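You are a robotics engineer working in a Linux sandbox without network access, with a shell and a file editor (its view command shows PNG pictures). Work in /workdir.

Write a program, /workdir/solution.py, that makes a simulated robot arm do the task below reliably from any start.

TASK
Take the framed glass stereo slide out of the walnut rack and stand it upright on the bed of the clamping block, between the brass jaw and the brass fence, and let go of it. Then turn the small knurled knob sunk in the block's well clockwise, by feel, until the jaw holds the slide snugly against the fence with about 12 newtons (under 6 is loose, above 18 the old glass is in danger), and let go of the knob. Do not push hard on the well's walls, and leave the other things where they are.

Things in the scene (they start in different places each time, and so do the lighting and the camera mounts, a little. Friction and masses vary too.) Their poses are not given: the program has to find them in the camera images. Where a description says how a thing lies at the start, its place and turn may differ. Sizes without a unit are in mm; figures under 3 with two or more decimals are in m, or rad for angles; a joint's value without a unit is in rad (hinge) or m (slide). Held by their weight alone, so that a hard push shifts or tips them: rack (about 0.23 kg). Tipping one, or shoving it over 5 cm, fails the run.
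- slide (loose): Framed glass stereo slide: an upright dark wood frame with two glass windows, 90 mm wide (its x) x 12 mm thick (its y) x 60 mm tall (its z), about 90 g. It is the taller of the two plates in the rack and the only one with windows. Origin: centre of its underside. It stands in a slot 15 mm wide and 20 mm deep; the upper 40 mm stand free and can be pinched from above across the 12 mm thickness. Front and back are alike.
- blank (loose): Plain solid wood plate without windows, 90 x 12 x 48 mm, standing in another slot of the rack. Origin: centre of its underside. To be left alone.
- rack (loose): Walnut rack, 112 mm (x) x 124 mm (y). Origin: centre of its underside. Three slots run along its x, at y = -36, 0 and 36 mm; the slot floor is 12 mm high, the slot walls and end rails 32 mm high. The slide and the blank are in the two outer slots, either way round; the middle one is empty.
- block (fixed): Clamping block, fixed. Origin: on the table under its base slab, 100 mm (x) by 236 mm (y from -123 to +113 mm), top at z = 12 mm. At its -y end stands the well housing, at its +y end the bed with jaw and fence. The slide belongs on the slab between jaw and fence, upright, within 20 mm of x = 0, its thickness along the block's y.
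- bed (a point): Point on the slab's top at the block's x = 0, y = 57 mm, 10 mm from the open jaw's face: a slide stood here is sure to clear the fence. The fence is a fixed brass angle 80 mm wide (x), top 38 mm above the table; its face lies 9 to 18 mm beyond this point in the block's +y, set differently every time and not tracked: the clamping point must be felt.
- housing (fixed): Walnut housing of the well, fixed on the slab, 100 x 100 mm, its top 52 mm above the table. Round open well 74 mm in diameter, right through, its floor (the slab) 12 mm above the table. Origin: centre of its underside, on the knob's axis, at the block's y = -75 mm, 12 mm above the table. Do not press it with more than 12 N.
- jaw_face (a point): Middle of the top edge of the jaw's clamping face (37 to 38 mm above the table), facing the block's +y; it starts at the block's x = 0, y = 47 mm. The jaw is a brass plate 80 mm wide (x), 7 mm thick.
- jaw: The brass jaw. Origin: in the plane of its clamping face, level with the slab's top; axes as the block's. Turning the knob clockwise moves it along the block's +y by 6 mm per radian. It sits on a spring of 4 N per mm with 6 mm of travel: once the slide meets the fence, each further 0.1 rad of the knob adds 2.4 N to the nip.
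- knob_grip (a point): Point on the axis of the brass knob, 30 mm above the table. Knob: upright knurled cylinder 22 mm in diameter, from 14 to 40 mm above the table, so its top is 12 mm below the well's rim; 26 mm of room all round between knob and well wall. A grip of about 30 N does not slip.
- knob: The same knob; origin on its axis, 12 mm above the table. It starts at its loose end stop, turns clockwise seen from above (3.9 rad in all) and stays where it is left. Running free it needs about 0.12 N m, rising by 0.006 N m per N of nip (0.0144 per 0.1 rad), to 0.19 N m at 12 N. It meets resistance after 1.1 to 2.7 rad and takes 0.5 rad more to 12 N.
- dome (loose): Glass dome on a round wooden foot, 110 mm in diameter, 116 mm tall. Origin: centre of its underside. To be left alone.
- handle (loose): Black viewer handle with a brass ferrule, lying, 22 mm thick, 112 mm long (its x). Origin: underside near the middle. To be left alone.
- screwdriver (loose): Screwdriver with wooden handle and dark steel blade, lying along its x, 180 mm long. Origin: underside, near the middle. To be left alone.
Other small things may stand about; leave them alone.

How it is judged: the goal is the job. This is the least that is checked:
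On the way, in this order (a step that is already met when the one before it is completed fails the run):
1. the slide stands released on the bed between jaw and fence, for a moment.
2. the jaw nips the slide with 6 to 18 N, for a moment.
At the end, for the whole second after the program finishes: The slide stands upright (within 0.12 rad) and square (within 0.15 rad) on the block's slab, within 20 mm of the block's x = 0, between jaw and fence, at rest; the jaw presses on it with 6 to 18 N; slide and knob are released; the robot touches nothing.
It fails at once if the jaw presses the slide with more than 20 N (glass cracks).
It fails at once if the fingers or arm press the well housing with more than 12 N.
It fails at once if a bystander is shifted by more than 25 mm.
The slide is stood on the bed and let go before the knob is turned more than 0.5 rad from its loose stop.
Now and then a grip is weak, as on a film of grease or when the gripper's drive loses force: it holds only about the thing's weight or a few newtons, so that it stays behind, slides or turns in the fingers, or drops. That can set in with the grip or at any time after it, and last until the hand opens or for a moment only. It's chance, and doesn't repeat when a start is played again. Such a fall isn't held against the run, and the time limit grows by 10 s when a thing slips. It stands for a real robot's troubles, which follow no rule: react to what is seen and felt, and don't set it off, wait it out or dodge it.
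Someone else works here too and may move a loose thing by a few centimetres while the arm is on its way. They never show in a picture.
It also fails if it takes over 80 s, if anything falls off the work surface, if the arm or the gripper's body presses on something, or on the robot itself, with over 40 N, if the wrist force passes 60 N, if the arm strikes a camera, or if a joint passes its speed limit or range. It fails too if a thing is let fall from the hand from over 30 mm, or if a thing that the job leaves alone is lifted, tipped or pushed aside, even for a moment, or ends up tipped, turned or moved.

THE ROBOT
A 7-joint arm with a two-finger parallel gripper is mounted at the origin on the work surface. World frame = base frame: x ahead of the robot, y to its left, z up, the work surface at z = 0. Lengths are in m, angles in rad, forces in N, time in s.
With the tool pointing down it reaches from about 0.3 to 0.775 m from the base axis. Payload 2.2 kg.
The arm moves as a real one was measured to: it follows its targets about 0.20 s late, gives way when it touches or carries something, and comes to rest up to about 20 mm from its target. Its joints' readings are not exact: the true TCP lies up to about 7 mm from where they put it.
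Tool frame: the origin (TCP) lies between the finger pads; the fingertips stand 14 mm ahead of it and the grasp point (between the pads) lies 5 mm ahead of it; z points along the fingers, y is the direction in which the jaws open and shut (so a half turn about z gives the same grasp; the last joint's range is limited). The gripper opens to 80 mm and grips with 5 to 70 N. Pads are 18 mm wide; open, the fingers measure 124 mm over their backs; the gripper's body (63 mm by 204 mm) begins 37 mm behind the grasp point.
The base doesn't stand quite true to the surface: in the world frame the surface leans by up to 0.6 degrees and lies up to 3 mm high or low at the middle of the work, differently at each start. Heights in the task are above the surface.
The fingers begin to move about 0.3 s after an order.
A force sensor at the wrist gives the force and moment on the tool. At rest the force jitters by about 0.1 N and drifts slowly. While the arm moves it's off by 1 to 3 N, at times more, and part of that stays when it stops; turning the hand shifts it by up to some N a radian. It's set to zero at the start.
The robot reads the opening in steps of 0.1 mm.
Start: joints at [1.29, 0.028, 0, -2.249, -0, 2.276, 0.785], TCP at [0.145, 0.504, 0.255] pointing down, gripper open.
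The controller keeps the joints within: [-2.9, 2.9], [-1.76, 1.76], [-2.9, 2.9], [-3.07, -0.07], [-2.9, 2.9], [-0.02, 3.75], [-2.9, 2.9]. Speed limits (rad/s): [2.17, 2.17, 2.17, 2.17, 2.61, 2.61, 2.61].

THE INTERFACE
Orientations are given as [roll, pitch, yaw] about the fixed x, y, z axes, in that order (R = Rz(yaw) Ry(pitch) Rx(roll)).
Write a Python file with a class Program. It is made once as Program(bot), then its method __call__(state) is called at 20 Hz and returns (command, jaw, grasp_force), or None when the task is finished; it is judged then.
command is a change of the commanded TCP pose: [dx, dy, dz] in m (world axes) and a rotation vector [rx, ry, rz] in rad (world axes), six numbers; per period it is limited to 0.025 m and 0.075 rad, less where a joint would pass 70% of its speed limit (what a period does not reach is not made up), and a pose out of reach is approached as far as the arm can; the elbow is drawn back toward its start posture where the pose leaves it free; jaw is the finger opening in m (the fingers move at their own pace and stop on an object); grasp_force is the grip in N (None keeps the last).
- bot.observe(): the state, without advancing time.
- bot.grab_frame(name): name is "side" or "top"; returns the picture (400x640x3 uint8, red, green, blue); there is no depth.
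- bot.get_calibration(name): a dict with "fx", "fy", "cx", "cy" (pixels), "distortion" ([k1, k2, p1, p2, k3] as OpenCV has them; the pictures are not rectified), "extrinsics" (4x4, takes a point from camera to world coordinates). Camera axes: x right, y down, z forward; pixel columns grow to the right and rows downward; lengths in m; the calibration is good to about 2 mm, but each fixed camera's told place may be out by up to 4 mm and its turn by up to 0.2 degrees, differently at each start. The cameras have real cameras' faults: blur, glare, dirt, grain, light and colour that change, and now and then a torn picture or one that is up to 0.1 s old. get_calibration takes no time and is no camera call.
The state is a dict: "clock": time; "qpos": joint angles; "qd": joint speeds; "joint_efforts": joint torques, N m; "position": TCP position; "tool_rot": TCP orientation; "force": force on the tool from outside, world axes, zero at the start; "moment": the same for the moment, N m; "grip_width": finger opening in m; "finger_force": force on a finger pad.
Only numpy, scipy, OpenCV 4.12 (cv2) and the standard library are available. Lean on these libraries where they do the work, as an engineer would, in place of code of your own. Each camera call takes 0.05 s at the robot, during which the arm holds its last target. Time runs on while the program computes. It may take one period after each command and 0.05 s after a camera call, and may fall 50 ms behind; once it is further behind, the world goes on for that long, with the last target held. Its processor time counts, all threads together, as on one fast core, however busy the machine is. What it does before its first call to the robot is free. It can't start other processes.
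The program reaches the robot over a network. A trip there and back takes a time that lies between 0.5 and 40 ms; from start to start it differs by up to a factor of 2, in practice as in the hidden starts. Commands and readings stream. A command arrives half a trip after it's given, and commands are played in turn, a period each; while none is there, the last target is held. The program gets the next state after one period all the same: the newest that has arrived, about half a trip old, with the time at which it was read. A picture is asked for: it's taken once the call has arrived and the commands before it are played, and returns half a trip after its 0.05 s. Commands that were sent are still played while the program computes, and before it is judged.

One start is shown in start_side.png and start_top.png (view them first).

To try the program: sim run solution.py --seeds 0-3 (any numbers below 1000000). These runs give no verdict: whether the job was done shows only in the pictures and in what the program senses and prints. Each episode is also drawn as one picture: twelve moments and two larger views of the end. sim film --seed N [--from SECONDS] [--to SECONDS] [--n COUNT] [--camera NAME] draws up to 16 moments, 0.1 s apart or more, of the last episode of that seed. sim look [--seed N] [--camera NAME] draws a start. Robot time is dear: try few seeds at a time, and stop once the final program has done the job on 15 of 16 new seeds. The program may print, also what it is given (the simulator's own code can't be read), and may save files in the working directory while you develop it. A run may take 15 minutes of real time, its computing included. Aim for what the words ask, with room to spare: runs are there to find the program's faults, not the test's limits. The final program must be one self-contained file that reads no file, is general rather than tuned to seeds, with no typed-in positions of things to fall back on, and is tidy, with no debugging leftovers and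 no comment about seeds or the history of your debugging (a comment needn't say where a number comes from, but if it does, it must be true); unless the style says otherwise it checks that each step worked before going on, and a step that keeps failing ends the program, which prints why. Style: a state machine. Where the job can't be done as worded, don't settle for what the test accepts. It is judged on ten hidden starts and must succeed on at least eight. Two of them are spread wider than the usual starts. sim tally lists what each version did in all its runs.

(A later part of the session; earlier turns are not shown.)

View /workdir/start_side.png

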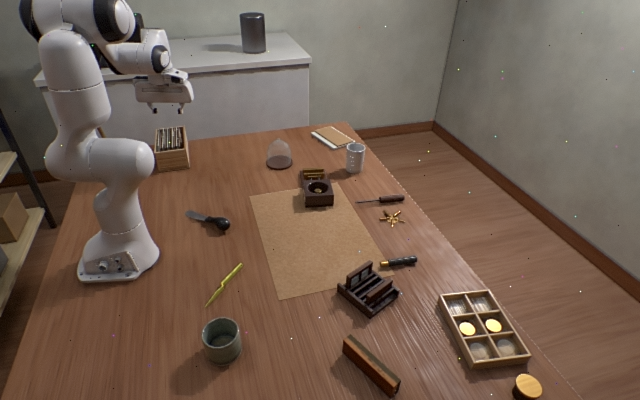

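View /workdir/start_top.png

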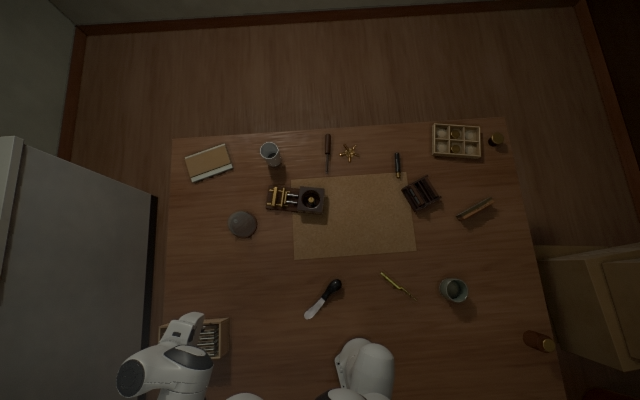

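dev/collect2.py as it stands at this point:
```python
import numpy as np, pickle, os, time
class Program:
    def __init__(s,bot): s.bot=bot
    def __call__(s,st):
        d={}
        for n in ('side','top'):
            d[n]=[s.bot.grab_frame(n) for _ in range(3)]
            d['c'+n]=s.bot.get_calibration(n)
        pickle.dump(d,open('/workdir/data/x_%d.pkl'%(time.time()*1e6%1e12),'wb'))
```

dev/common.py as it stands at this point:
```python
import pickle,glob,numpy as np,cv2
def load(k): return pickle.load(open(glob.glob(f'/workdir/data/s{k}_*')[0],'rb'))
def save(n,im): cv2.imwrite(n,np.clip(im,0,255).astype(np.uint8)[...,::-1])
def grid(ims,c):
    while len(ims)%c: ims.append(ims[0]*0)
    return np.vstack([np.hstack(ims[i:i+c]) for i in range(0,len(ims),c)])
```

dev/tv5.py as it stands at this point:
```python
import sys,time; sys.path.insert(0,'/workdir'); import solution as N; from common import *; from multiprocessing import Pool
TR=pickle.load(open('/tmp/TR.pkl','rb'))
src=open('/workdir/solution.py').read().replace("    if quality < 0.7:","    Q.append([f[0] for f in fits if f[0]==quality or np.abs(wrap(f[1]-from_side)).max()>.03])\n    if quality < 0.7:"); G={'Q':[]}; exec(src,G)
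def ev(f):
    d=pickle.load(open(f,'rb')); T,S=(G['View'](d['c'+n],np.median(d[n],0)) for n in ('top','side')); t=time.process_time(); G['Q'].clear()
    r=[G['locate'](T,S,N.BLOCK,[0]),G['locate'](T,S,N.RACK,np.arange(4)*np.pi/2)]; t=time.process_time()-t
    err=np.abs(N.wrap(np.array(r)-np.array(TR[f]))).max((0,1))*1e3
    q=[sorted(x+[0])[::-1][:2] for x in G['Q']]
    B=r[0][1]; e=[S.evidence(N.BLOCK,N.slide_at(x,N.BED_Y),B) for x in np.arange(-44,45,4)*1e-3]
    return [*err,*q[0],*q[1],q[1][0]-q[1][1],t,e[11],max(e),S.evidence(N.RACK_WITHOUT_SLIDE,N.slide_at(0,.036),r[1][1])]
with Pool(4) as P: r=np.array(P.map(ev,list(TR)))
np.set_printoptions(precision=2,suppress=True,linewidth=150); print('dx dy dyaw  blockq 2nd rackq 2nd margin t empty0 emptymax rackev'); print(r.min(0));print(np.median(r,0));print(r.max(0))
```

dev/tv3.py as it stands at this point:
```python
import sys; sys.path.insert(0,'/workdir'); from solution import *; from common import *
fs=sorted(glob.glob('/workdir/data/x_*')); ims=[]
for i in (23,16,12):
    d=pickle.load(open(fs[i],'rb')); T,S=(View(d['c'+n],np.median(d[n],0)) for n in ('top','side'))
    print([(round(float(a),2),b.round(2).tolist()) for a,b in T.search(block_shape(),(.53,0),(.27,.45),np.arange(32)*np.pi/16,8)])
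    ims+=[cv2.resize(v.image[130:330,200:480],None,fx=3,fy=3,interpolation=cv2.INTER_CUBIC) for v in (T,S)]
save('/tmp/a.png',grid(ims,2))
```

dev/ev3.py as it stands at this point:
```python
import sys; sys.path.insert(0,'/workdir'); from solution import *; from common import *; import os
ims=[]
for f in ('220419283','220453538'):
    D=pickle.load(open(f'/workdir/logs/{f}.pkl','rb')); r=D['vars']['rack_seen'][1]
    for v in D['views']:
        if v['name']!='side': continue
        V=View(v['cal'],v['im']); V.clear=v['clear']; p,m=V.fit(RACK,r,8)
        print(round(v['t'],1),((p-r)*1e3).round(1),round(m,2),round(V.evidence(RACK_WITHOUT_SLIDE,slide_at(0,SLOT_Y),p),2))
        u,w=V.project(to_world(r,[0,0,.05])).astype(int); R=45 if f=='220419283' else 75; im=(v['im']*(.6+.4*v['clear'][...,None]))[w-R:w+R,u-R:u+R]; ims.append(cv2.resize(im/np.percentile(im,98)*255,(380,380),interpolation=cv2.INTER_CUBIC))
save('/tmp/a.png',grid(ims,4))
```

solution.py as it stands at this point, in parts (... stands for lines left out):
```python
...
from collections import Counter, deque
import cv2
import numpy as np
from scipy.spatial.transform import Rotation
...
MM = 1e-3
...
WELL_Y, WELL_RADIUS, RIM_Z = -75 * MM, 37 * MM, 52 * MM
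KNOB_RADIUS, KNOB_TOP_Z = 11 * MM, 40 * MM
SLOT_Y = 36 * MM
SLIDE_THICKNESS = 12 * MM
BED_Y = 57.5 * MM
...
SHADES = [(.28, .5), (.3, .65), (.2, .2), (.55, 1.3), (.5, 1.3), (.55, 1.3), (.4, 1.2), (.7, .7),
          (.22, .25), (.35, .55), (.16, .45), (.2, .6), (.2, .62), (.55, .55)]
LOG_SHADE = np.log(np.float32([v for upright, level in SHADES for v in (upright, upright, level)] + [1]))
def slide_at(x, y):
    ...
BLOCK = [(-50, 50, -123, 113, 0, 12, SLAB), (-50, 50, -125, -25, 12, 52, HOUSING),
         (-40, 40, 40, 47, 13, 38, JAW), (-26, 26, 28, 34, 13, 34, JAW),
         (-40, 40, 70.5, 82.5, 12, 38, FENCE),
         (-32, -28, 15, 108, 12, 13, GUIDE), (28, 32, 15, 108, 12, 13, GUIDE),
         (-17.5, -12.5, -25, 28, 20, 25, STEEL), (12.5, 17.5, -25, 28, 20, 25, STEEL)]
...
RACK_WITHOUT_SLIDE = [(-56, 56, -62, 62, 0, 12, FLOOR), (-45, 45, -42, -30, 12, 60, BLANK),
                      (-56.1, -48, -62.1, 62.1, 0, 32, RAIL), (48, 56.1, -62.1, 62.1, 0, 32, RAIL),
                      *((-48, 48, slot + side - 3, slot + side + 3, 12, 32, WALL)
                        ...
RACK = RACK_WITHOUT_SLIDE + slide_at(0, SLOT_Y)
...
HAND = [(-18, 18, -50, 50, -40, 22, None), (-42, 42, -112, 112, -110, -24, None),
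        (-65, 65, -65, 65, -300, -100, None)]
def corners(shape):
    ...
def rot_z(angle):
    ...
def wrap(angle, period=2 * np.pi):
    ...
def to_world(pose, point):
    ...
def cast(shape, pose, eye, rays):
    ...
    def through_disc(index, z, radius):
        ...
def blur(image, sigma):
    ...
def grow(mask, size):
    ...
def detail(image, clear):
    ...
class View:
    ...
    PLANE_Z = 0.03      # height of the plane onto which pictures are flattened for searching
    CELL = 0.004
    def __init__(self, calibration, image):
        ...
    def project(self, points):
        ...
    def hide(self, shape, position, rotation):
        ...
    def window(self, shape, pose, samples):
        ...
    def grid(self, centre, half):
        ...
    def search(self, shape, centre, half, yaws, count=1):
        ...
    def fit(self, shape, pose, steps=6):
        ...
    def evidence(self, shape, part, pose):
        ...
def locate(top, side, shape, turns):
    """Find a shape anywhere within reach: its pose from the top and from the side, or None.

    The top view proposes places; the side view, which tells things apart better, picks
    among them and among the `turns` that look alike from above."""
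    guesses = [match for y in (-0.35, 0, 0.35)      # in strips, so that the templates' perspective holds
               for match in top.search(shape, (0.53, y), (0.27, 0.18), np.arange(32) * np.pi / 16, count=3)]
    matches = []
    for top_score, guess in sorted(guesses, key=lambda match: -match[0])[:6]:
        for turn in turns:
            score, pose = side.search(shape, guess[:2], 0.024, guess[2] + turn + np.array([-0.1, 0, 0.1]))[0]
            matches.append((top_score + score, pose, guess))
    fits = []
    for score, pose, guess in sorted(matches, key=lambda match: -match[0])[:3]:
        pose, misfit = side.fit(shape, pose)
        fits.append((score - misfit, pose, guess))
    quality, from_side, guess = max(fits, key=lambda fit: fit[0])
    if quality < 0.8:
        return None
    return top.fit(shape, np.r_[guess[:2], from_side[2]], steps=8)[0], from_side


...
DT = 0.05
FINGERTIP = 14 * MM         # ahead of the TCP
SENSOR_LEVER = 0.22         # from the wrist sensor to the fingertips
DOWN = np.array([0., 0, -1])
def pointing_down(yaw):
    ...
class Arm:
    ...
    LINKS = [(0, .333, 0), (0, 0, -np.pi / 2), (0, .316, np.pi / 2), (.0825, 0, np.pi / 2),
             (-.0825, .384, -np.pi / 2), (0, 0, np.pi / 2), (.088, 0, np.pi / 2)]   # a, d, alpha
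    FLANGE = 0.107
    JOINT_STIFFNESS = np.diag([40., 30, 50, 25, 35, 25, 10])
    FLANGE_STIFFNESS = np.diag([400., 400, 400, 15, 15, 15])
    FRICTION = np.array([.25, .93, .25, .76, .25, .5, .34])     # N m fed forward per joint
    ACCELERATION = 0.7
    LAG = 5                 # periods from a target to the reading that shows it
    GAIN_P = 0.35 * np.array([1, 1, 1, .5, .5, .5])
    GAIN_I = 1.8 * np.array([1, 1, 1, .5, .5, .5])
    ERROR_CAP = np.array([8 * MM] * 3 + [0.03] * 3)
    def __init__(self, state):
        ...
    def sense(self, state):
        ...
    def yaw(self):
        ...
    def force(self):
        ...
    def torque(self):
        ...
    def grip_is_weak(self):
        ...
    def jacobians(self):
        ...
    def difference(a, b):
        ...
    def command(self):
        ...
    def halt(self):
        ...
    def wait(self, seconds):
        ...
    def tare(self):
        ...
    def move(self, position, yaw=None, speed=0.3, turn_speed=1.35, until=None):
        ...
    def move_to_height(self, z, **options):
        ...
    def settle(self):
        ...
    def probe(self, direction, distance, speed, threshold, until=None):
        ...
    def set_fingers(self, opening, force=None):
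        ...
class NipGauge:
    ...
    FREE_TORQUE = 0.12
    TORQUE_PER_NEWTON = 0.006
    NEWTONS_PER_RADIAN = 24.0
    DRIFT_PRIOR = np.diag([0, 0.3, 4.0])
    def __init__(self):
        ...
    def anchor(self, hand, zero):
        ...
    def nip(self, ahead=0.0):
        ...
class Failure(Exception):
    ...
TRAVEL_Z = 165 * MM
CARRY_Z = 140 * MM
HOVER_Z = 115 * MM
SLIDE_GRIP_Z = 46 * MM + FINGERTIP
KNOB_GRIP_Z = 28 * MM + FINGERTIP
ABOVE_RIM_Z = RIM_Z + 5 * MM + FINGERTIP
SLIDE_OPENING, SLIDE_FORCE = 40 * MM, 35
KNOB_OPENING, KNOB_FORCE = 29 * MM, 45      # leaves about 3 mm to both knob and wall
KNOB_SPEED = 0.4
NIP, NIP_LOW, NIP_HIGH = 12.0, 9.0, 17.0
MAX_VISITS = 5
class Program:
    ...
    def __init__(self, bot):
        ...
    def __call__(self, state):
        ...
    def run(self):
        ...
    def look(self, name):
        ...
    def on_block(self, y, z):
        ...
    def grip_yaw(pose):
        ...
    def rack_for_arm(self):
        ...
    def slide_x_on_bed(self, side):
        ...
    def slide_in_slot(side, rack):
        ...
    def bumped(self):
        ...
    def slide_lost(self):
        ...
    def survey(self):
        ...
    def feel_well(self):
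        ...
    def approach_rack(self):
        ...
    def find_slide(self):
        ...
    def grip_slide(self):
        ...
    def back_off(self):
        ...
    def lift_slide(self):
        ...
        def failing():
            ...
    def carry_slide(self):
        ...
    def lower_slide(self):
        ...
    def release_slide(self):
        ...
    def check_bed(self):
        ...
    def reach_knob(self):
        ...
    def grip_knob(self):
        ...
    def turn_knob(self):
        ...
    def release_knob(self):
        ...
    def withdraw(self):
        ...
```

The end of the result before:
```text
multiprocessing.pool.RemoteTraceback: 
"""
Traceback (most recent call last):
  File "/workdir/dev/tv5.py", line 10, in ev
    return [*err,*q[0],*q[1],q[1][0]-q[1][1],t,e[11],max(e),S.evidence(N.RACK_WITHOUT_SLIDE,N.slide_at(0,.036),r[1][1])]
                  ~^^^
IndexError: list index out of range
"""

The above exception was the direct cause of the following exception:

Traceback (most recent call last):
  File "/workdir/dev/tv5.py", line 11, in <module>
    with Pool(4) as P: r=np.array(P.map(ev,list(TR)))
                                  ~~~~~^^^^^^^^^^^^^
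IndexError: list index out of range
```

```bash
cd /workdir/dev; sed -i 's/quality < 0.7/quality < 0.8/g' tv5.py; OMP_NUM_THREADS=1 python3 tv5.py
```

```text
dx dy dyaw  blockq 2nd rackq 2nd margin t empty0 emptymax rackev
[ 0.    0.    0.    1.12  0.13  1.03  0.28  0.25  1.65 -0.77 -0.75  0.2 ]
[ 0.17  0.23  0.92  1.23  0.59  1.25  0.63  0.63  1.83 -0.63 -0.56  0.45]
[ 1.69  3.97  6.12  1.45  0.85  1.45  1.05  0.8   2.48 -0.41 -0.29  0.78]
```

```bash
cd /workdir; md5sum solution.py; sim run solution.py --seeds 300-307 | tee /tmp/f1.txt | awk '/ s  [a-z_]+$/{printf "%s ", $3; next}{print}'
```

```text
19d2156496d333f1afb62ac6d362970a  solution.py
seed 300: ran (50.55 s, 1.06 s of it while the program computed)
  peaks (forces smoothed over 0.04 s; joint_speed as a share of its limit): {'wrist_N': 5.28, 'joint_speed': 0.52}
  printed:
survey feel_well approach_rack grip_slide lift_slide carry_slide lower_slide release_slide check_bed reach_knob grip_knob turn_knob release_knob withdraw     Done: the slide is clamped with about 13.5 N.
seed 301: ran (50.24 s, 1.36 s of it while the program computed)
  peaks (forces smoothed over 0.04 s; joint_speed as a share of its limit): {'wrist_N': 5.04, 'joint_speed': 0.53}
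  printed:
survey feel_well approach_rack grip_slide lift_slide carry_slide lower_slide release_slide check_bed reach_knob grip_knob turn_knob release_knob withdraw     Done: the slide is clamped with about 11.4 N.
seed 302: ran (58.65 s, 1.64 s of it while the program computed)
  peaks (forces smoothed over 0.04 s; joint_speed as a share of its limit): {'wrist_N': 8.19, 'joint_speed': 0.57}
  printed:
survey feel_well approach_rack grip_slide lift_slide     the grip feels weak
back_off approach_rack     the rack has moved by 4 mm
approach_rack grip_slide lift_slide carry_slide lower_slide release_slide check_bed reach_knob grip_knob turn_knob release_knob withdraw     Done: the slide is clamped with about 12.0 N.
seed 303: ran (49.26 s, 1.57 s of it while the program computed)
  peaks (forces smoothed over 0.04 s; joint_speed as a share of its limit): {'wrist_N': 8.01, 'joint_speed': 0.54}
  printed:
survey feel_well approach_rack grip_slide lift_slide carry_slide lower_slide release_slide check_bed reach_knob grip_knob turn_knob release_knob withdraw     Done: the slide is clamped with about 13.4 N.
seed 304: ran (50.23 s, 1.86 s of it while the program computed)
  peaks (forces smoothed over 0.04 s; joint_speed as a share of its limit): {'wrist_N': 6.59, 'joint_speed': 0.53}
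  printed:
survey feel_well approach_rack grip_slide lift_slide carry_slide lower_slide release_slide check_bed reach_knob grip_knob turn_knob release_knob withdraw     Done: the slide is clamped with about 13.5 N.
seed 305: ran (50.05 s, 1.27 s of it while the program computed)
  peaks (forces smoothed over 0.04 s; joint_speed as a share of its limit): {'wrist_N': 7.7, 'joint_speed': 0.56}
  printed:
survey feel_well approach_rack grip_slide lift_slide carry_slide lower_slide release_slide check_bed reach_knob grip_knob turn_knob release_knob withdraw     Done: the slide is clamped with about 10.2 N.
seed 306: ran (49.37 s, 1.23 s of it while the program computed)
  peaks (forces smoothed over 0.04 s; joint_speed as a share of its limit): {'wrist_N': 9.67, 'joint_speed': 0.58}
  printed:
survey feel_well approach_rack grip_slide lift_slide carry_slide lower_slide release_slide check_bed reach_knob grip_knob turn_knob release_knob withdraw     Done: the slide is clamped with about 11.5 N.
seed 307: ran (49.2 s, 2.13 s of it while the program computed)
  peaks (forces smoothed over 0.04 s; joint_speed as a share of its limit): {'wrist_N': 5.31, 'joint_speed': 0.53}
  printed:
survey feel_well approach_rack grip_slide lift_slide carry_slide lower_slide release_slide check_bed reach_knob grip_knob turn_knob release_knob withdraw     Done: the slide is clamped with about 12.5 N.
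seed 300 drawn, picture: /workdir/pics/film_80_300.png
seed 301 drawn, picture: /workdir/pics/film_80_301.png
seed 302 drawn, picture: /workdir/pics/film_80_302.png
seed 303 drawn, picture: /workdir/pics/film_80_303.png
seed 304 drawn, picture: /workdir/pics/film_80_304.png
seed 305 drawn, picture: /workdir/pics/film_80_305.png
seed 306 drawn, picture: /workdir/pics/film_80_306.png
seed 307 drawn, picture: /workdir/pics/film_80_307.png
8 run
```

```bash
cd /workdir; sim run solution.py --seeds 308-315 | tee /tmp/f2.txt | grep -v drawn | awk '/ s  [a-z_]+$/{printf "%s ", $3; next}{print}'; python3 - <<'E'
import cv2,glob,numpy as np
ims=[]
for s in range(300,316):
    im=cv2.imread(glob.glob(f'/workdir/pics/film_*_{s}.png')[0])[790:1050,780:1050]
    im=cv2.resize(im,None,fx=1.8,fy=1.8,interpolation=cv2.INTER_CUBIC); cv2.putText(im,str(s),(5,20),0,.7,(0,255,255),2); ims.append(im)
cv2.imwrite('/tmp/a.png',np.vstack([np.hstack(ims[i:i+4]) for i in range(0,16,4)]))
E
sim tally | tail -25
```

View /tmp/a.png

```text
seed 308: ran (50.32 s, 2.0 s of it while the program computed)
  peaks (forces smoothed over 0.04 s; joint_speed as a share of its limit): {'wrist_N': 8.03, 'joint_speed': 0.56}
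  printed:
survey feel_well approach_rack grip_slide lift_slide carry_slide lower_slide release_slide check_bed reach_knob grip_knob turn_knob release_knob withdraw     Done: the slide is clamped with about 11.1 N.
seed 309: ran (48.08 s, 1.92 s of it while the program computed)
  peaks (forces smoothed over 0.04 s; joint_speed as a share of its limit): {'wrist_N': 7.56, 'joint_speed': 0.54}
  printed:
survey feel_well approach_rack grip_slide lift_slide carry_slide lower_slide release_slide check_bed reach_knob grip_knob turn_knob release_knob withdraw     Done: the slide is clamped with about 12.2 N.
seed 310: ran (49.43 s, 1.86 s of it while the program computed)
  peaks (forces smoothed over 0.04 s; joint_speed as a share of its limit): {'wrist_N': 5.07, 'joint_speed': 0.52}
  printed:
survey feel_well approach_rack grip_slide lift_slide carry_slide lower_slide release_slide check_bed reach_knob grip_knob turn_knob release_knob withdraw     Done: the slide is clamped with about 13.8 N.
seed 311: ran (57.51 s, 7.91 s of it while the program computed)
  peaks (forces smoothed over 0.04 s; joint_speed as a share of its limit): {'wrist_N': 9.25, 'joint_speed': 0.57}
  printed:
survey     block or rack not recognised
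survey     block or rack not recognised
survey     block or rack not recognised
survey     block or rack not recognised
survey feel_well approach_rack grip_slide lift_slide carry_slide lower_slide release_slide check_bed reach_knob grip_knob turn_knob release_knob withdraw     Done: the slide is clamped with about 12.3 N.
seed 312: ran (51.94 s, 2.07 s of it while the program computed)
  peaks (forces smoothed over 0.04 s; joint_speed as a share of its limit): {'wrist_N': 10.08, 'joint_speed': 0.58}
  printed:
survey feel_well approach_rack grip_slide lift_slide carry_slide lower_slide release_slide check_bed reach_knob grip_knob turn_knob release_knob withdraw     Done: the slide is clamped with about 13.1 N.
seed 313: ran (51.51 s, 1.46 s of it while the program computed)
  peaks (forces smoothed over 0.04 s; joint_speed as a share of its limit): {'wrist_N': 3.8, 'joint_speed': 0.53}
  printed:
survey feel_well approach_rack grip_slide lift_slide carry_slide lower_slide release_slide check_bed reach_knob grip_knob turn_knob release_knob     not snug yet after 2.53 rad of the knob and 2.54 rad of the hand
grip_knob turn_knob release_knob withdraw     Done: the slide is clamped with about 12.0 N.
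seed 314: ran (50.56 s, 1.61 s of it while the program computed)
  peaks (forces smoothed over 0.04 s; joint_speed as a share of its limit): {'wrist_N': 5.18, 'joint_speed': 0.54}
  printed:
survey feel_well approach_rack grip_slide lift_slide carry_slide lower_slide release_slide check_bed reach_knob grip_knob turn_knob release_knob withdraw     Done: the slide is clamped with about 11.5 N.
seed 315: ran (48.02 s, 1.55 s of it while the program computed)
  peaks (forces smoothed over 0.04 s; joint_speed as a share of its limit): {'wrist_N': 8.49, 'joint_speed': 0.58}
  printed:
survey feel_well approach_rack grip_slide lift_slide carry_slide lower_slide release_slide check_bed reach_knob grip_knob turn_knob release_knob withdraw     Done: the slide is clamped with about 13.1 N.
8 run
versions 1-4: 15 runs
version 5, dev/run.py: 1 runs, on seeds 0; peak wrist force 7 N, highest fall 0 mm, largest shift of a thing to be left alone 0 mm
version 6, dev/clr.py: 1 runs, on seeds 1; peak wrist force 4 N, highest fall 0 mm, largest shift of a thing to be left alone 0 mm
version 7, dev/run.py: 4 runs, on seeds 1-4; peak wrist force 10 N, highest fall 0 mm, largest shift of a thing to be left alone 4 mm
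version 8, dev/run.py: 8 runs, on seeds 5-12; peak wrist force 8 N, highest fall 0 mm, largest shift of a thing to be left alone 7 mm
version 9, dev/collect2.py: 30 runs, on seeds 100-129; peak wrist force 0 N, highest fall 0 mm, largest shift of a thing to be left alone 0 mm
version 10, dev/ra.py: 1 runs, on seeds 123; peak wrist force 10 N, highest fall 0 mm, largest shift of a thing to be left alone 0 mm
version 11, dev/rb.py: 1 runs, on seeds 121; peak wrist force 10 N, highest fall 0 mm, largest shift of a thing to be left alone 0 mm
version 12, dev/rc.py: 1 runs, on seeds 112; peak wrist force 8 N, highest fall 0 mm, largest shift of a thing to be left alone 5 mm
version 13, dev/ra.py: 1 runs, on seeds 116; peak wrist force 8 N, highest fall 0 mm, largest shift of a thing to be left alone 8 mm
version 14, dev/rb.py: 1 runs, on seeds 120; peak wrist force 5 N, highest fall 19 mm, largest shift of a thing to be left alone 0 mm
version 15, dev/run.py: 8 runs, on seeds 200-207; peak wrist force 10 N, highest fall 0 mm, largest shift of a thing to be left alone 1 mm
version 16, solution.py as it stands: 16 runs, on seeds 300-315; peak wrist force 10 N, highest fall 0 mm, largest shift of a thing to be left alone 8 mm
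```

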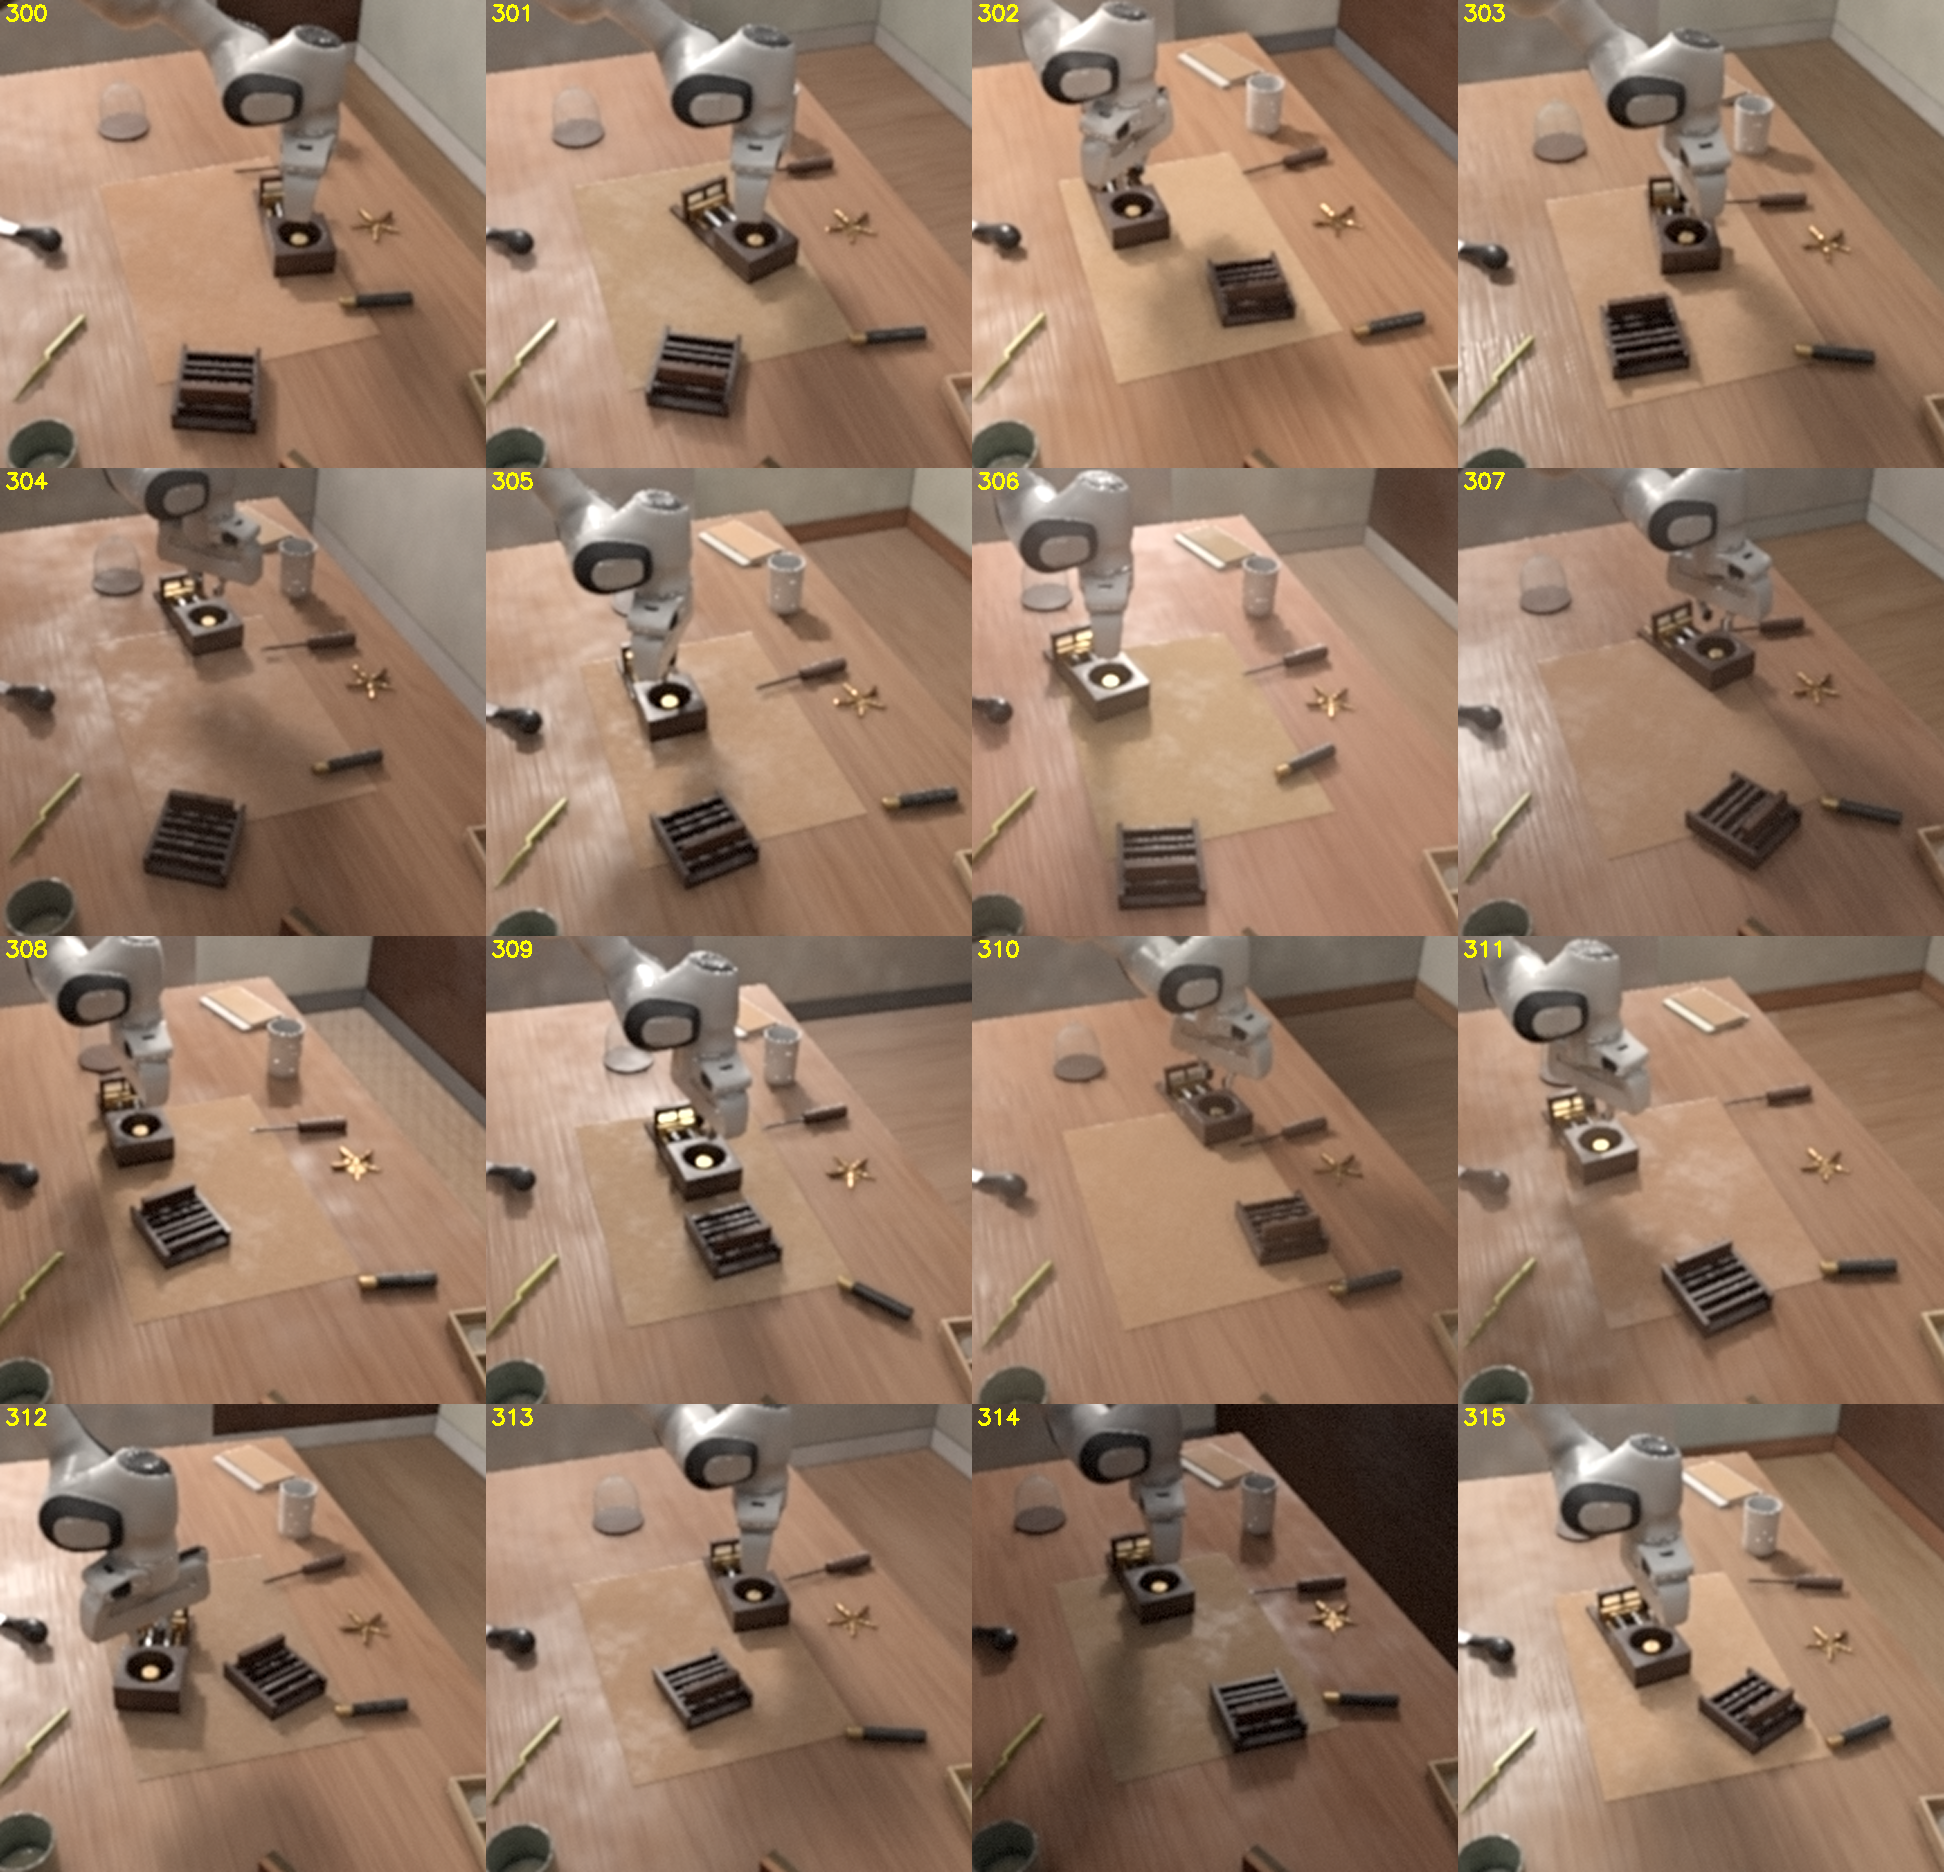

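```bash
cd /workdir; mkdir -p data_old; ls data/x_* > /tmp/before; sim run dev/collect2.py --seeds 311 | tail -1; f=$(ls data/x_* | grep -v -f /tmp/before); mv $f data/y311.pkl; cd dev; cat > t311.py <<'E'
import sys; sys.path.insert(0,'/workdir'); from common import *
src=open('/workdir/solution.py').read().replace("    if quality < 0.8:","    print([(round(float(a),2),b.round(2).tolist()) for a,b in sorted(guesses,key=lambda m:-m[0])]); print([(round(float(f[0]),2),f[1].round(3).tolist()) for f in fits])\n    if quality < 0.8:"); exec(src)
d=pickle.load(open('/workdir/data/y311.pkl','rb')); T,S=(View(d['c'+n],np.median(d[n],0)) for n in ('top','side'))
print(locate(T,S,BLOCK,[0])); print(locate(T,S,RACK,np.arange(4)*np.pi/2))
ims=[cv2.resize(v.image[130:330,200:480],None,fx=3,fy=3,interpolation=cv2.INTER_CUBIC) for v in (T,S)]; save('/tmp/a.png',grid(ims,2))
ims=[]
for f in '219516362 219518883 219519875 219520544 219556450 219561213 219562146 219564305'.split():
    vs=[v for v in pickle.load(open(f'/workdir/logs/{f}.pkl','rb'))['views'] if v['name']=='side']
    a,b=(np.log(v['im'].mean(2)+5) for v in (vs[0],vs[-1])); D=b-a; D-=cv2.GaussianBlur(D,(0,0),6)
    ims.append(cv2.resize(np.dstack([128+D*250]*3)[130:340,220:460],None,fx=2,fy=2))
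save('/tmp/b.png',grid(ims,4))
E
python3 t311.py
```

View /tmp/a.png

View /tmp/b.png

```text
1 run
[(0.56, [0.45, 0.17, 0.2]), (0.53, [0.45, 0.17, 0.2]), (0.43, [0.77, 0.08, 0.0]), (0.43, [0.65, 0.29, 4.71]), (0.41, [0.46, 0.02, 3.14]), (0.37, [0.46, 0.47, 3.14]), (0.36, [0.77, -0.17, 0.0]), (0.33, [0.33, -0.26, 0.0]), (0.31, [0.4, -0.39, 3.14])]
[(1.08, [0.443, 0.169, 0.133]), (1.05, [0.443, 0.169, 0.133]), (0.69, [0.46, 0.02, 3.241])]
(array([0.44947309, 0.17049652, 0.14490862]), array([0.44289024, 0.16864298, 0.13270516]))
[(0.5, [0.67, 0.3, 0.0]), (0.49, [0.78, -0.17, 4.71]), (0.49, [0.45, 0.06, 0.2]), (0.48, [0.45, 0.17, 0.2]), (0.48, [0.78, -0.17, 4.71]), (0.44, [0.55, -0.25, 3.34]), (0.42, [0.58, 0.3, 3.14]), (0.39, [0.56, 0.48, 1.57]), (0.37, [0.7, -0.33, 0.0])]
[(1.03, [0.539, -0.252, 3.319]), (0.6, [0.649, 0.293, 4.745]), (0.56, [0.656, 0.293, 1.599])]
(array([ 0.54598035, -0.25381701,  3.31864495]), array([ 0.53941932, -0.25234792,  3.31935454]))
```

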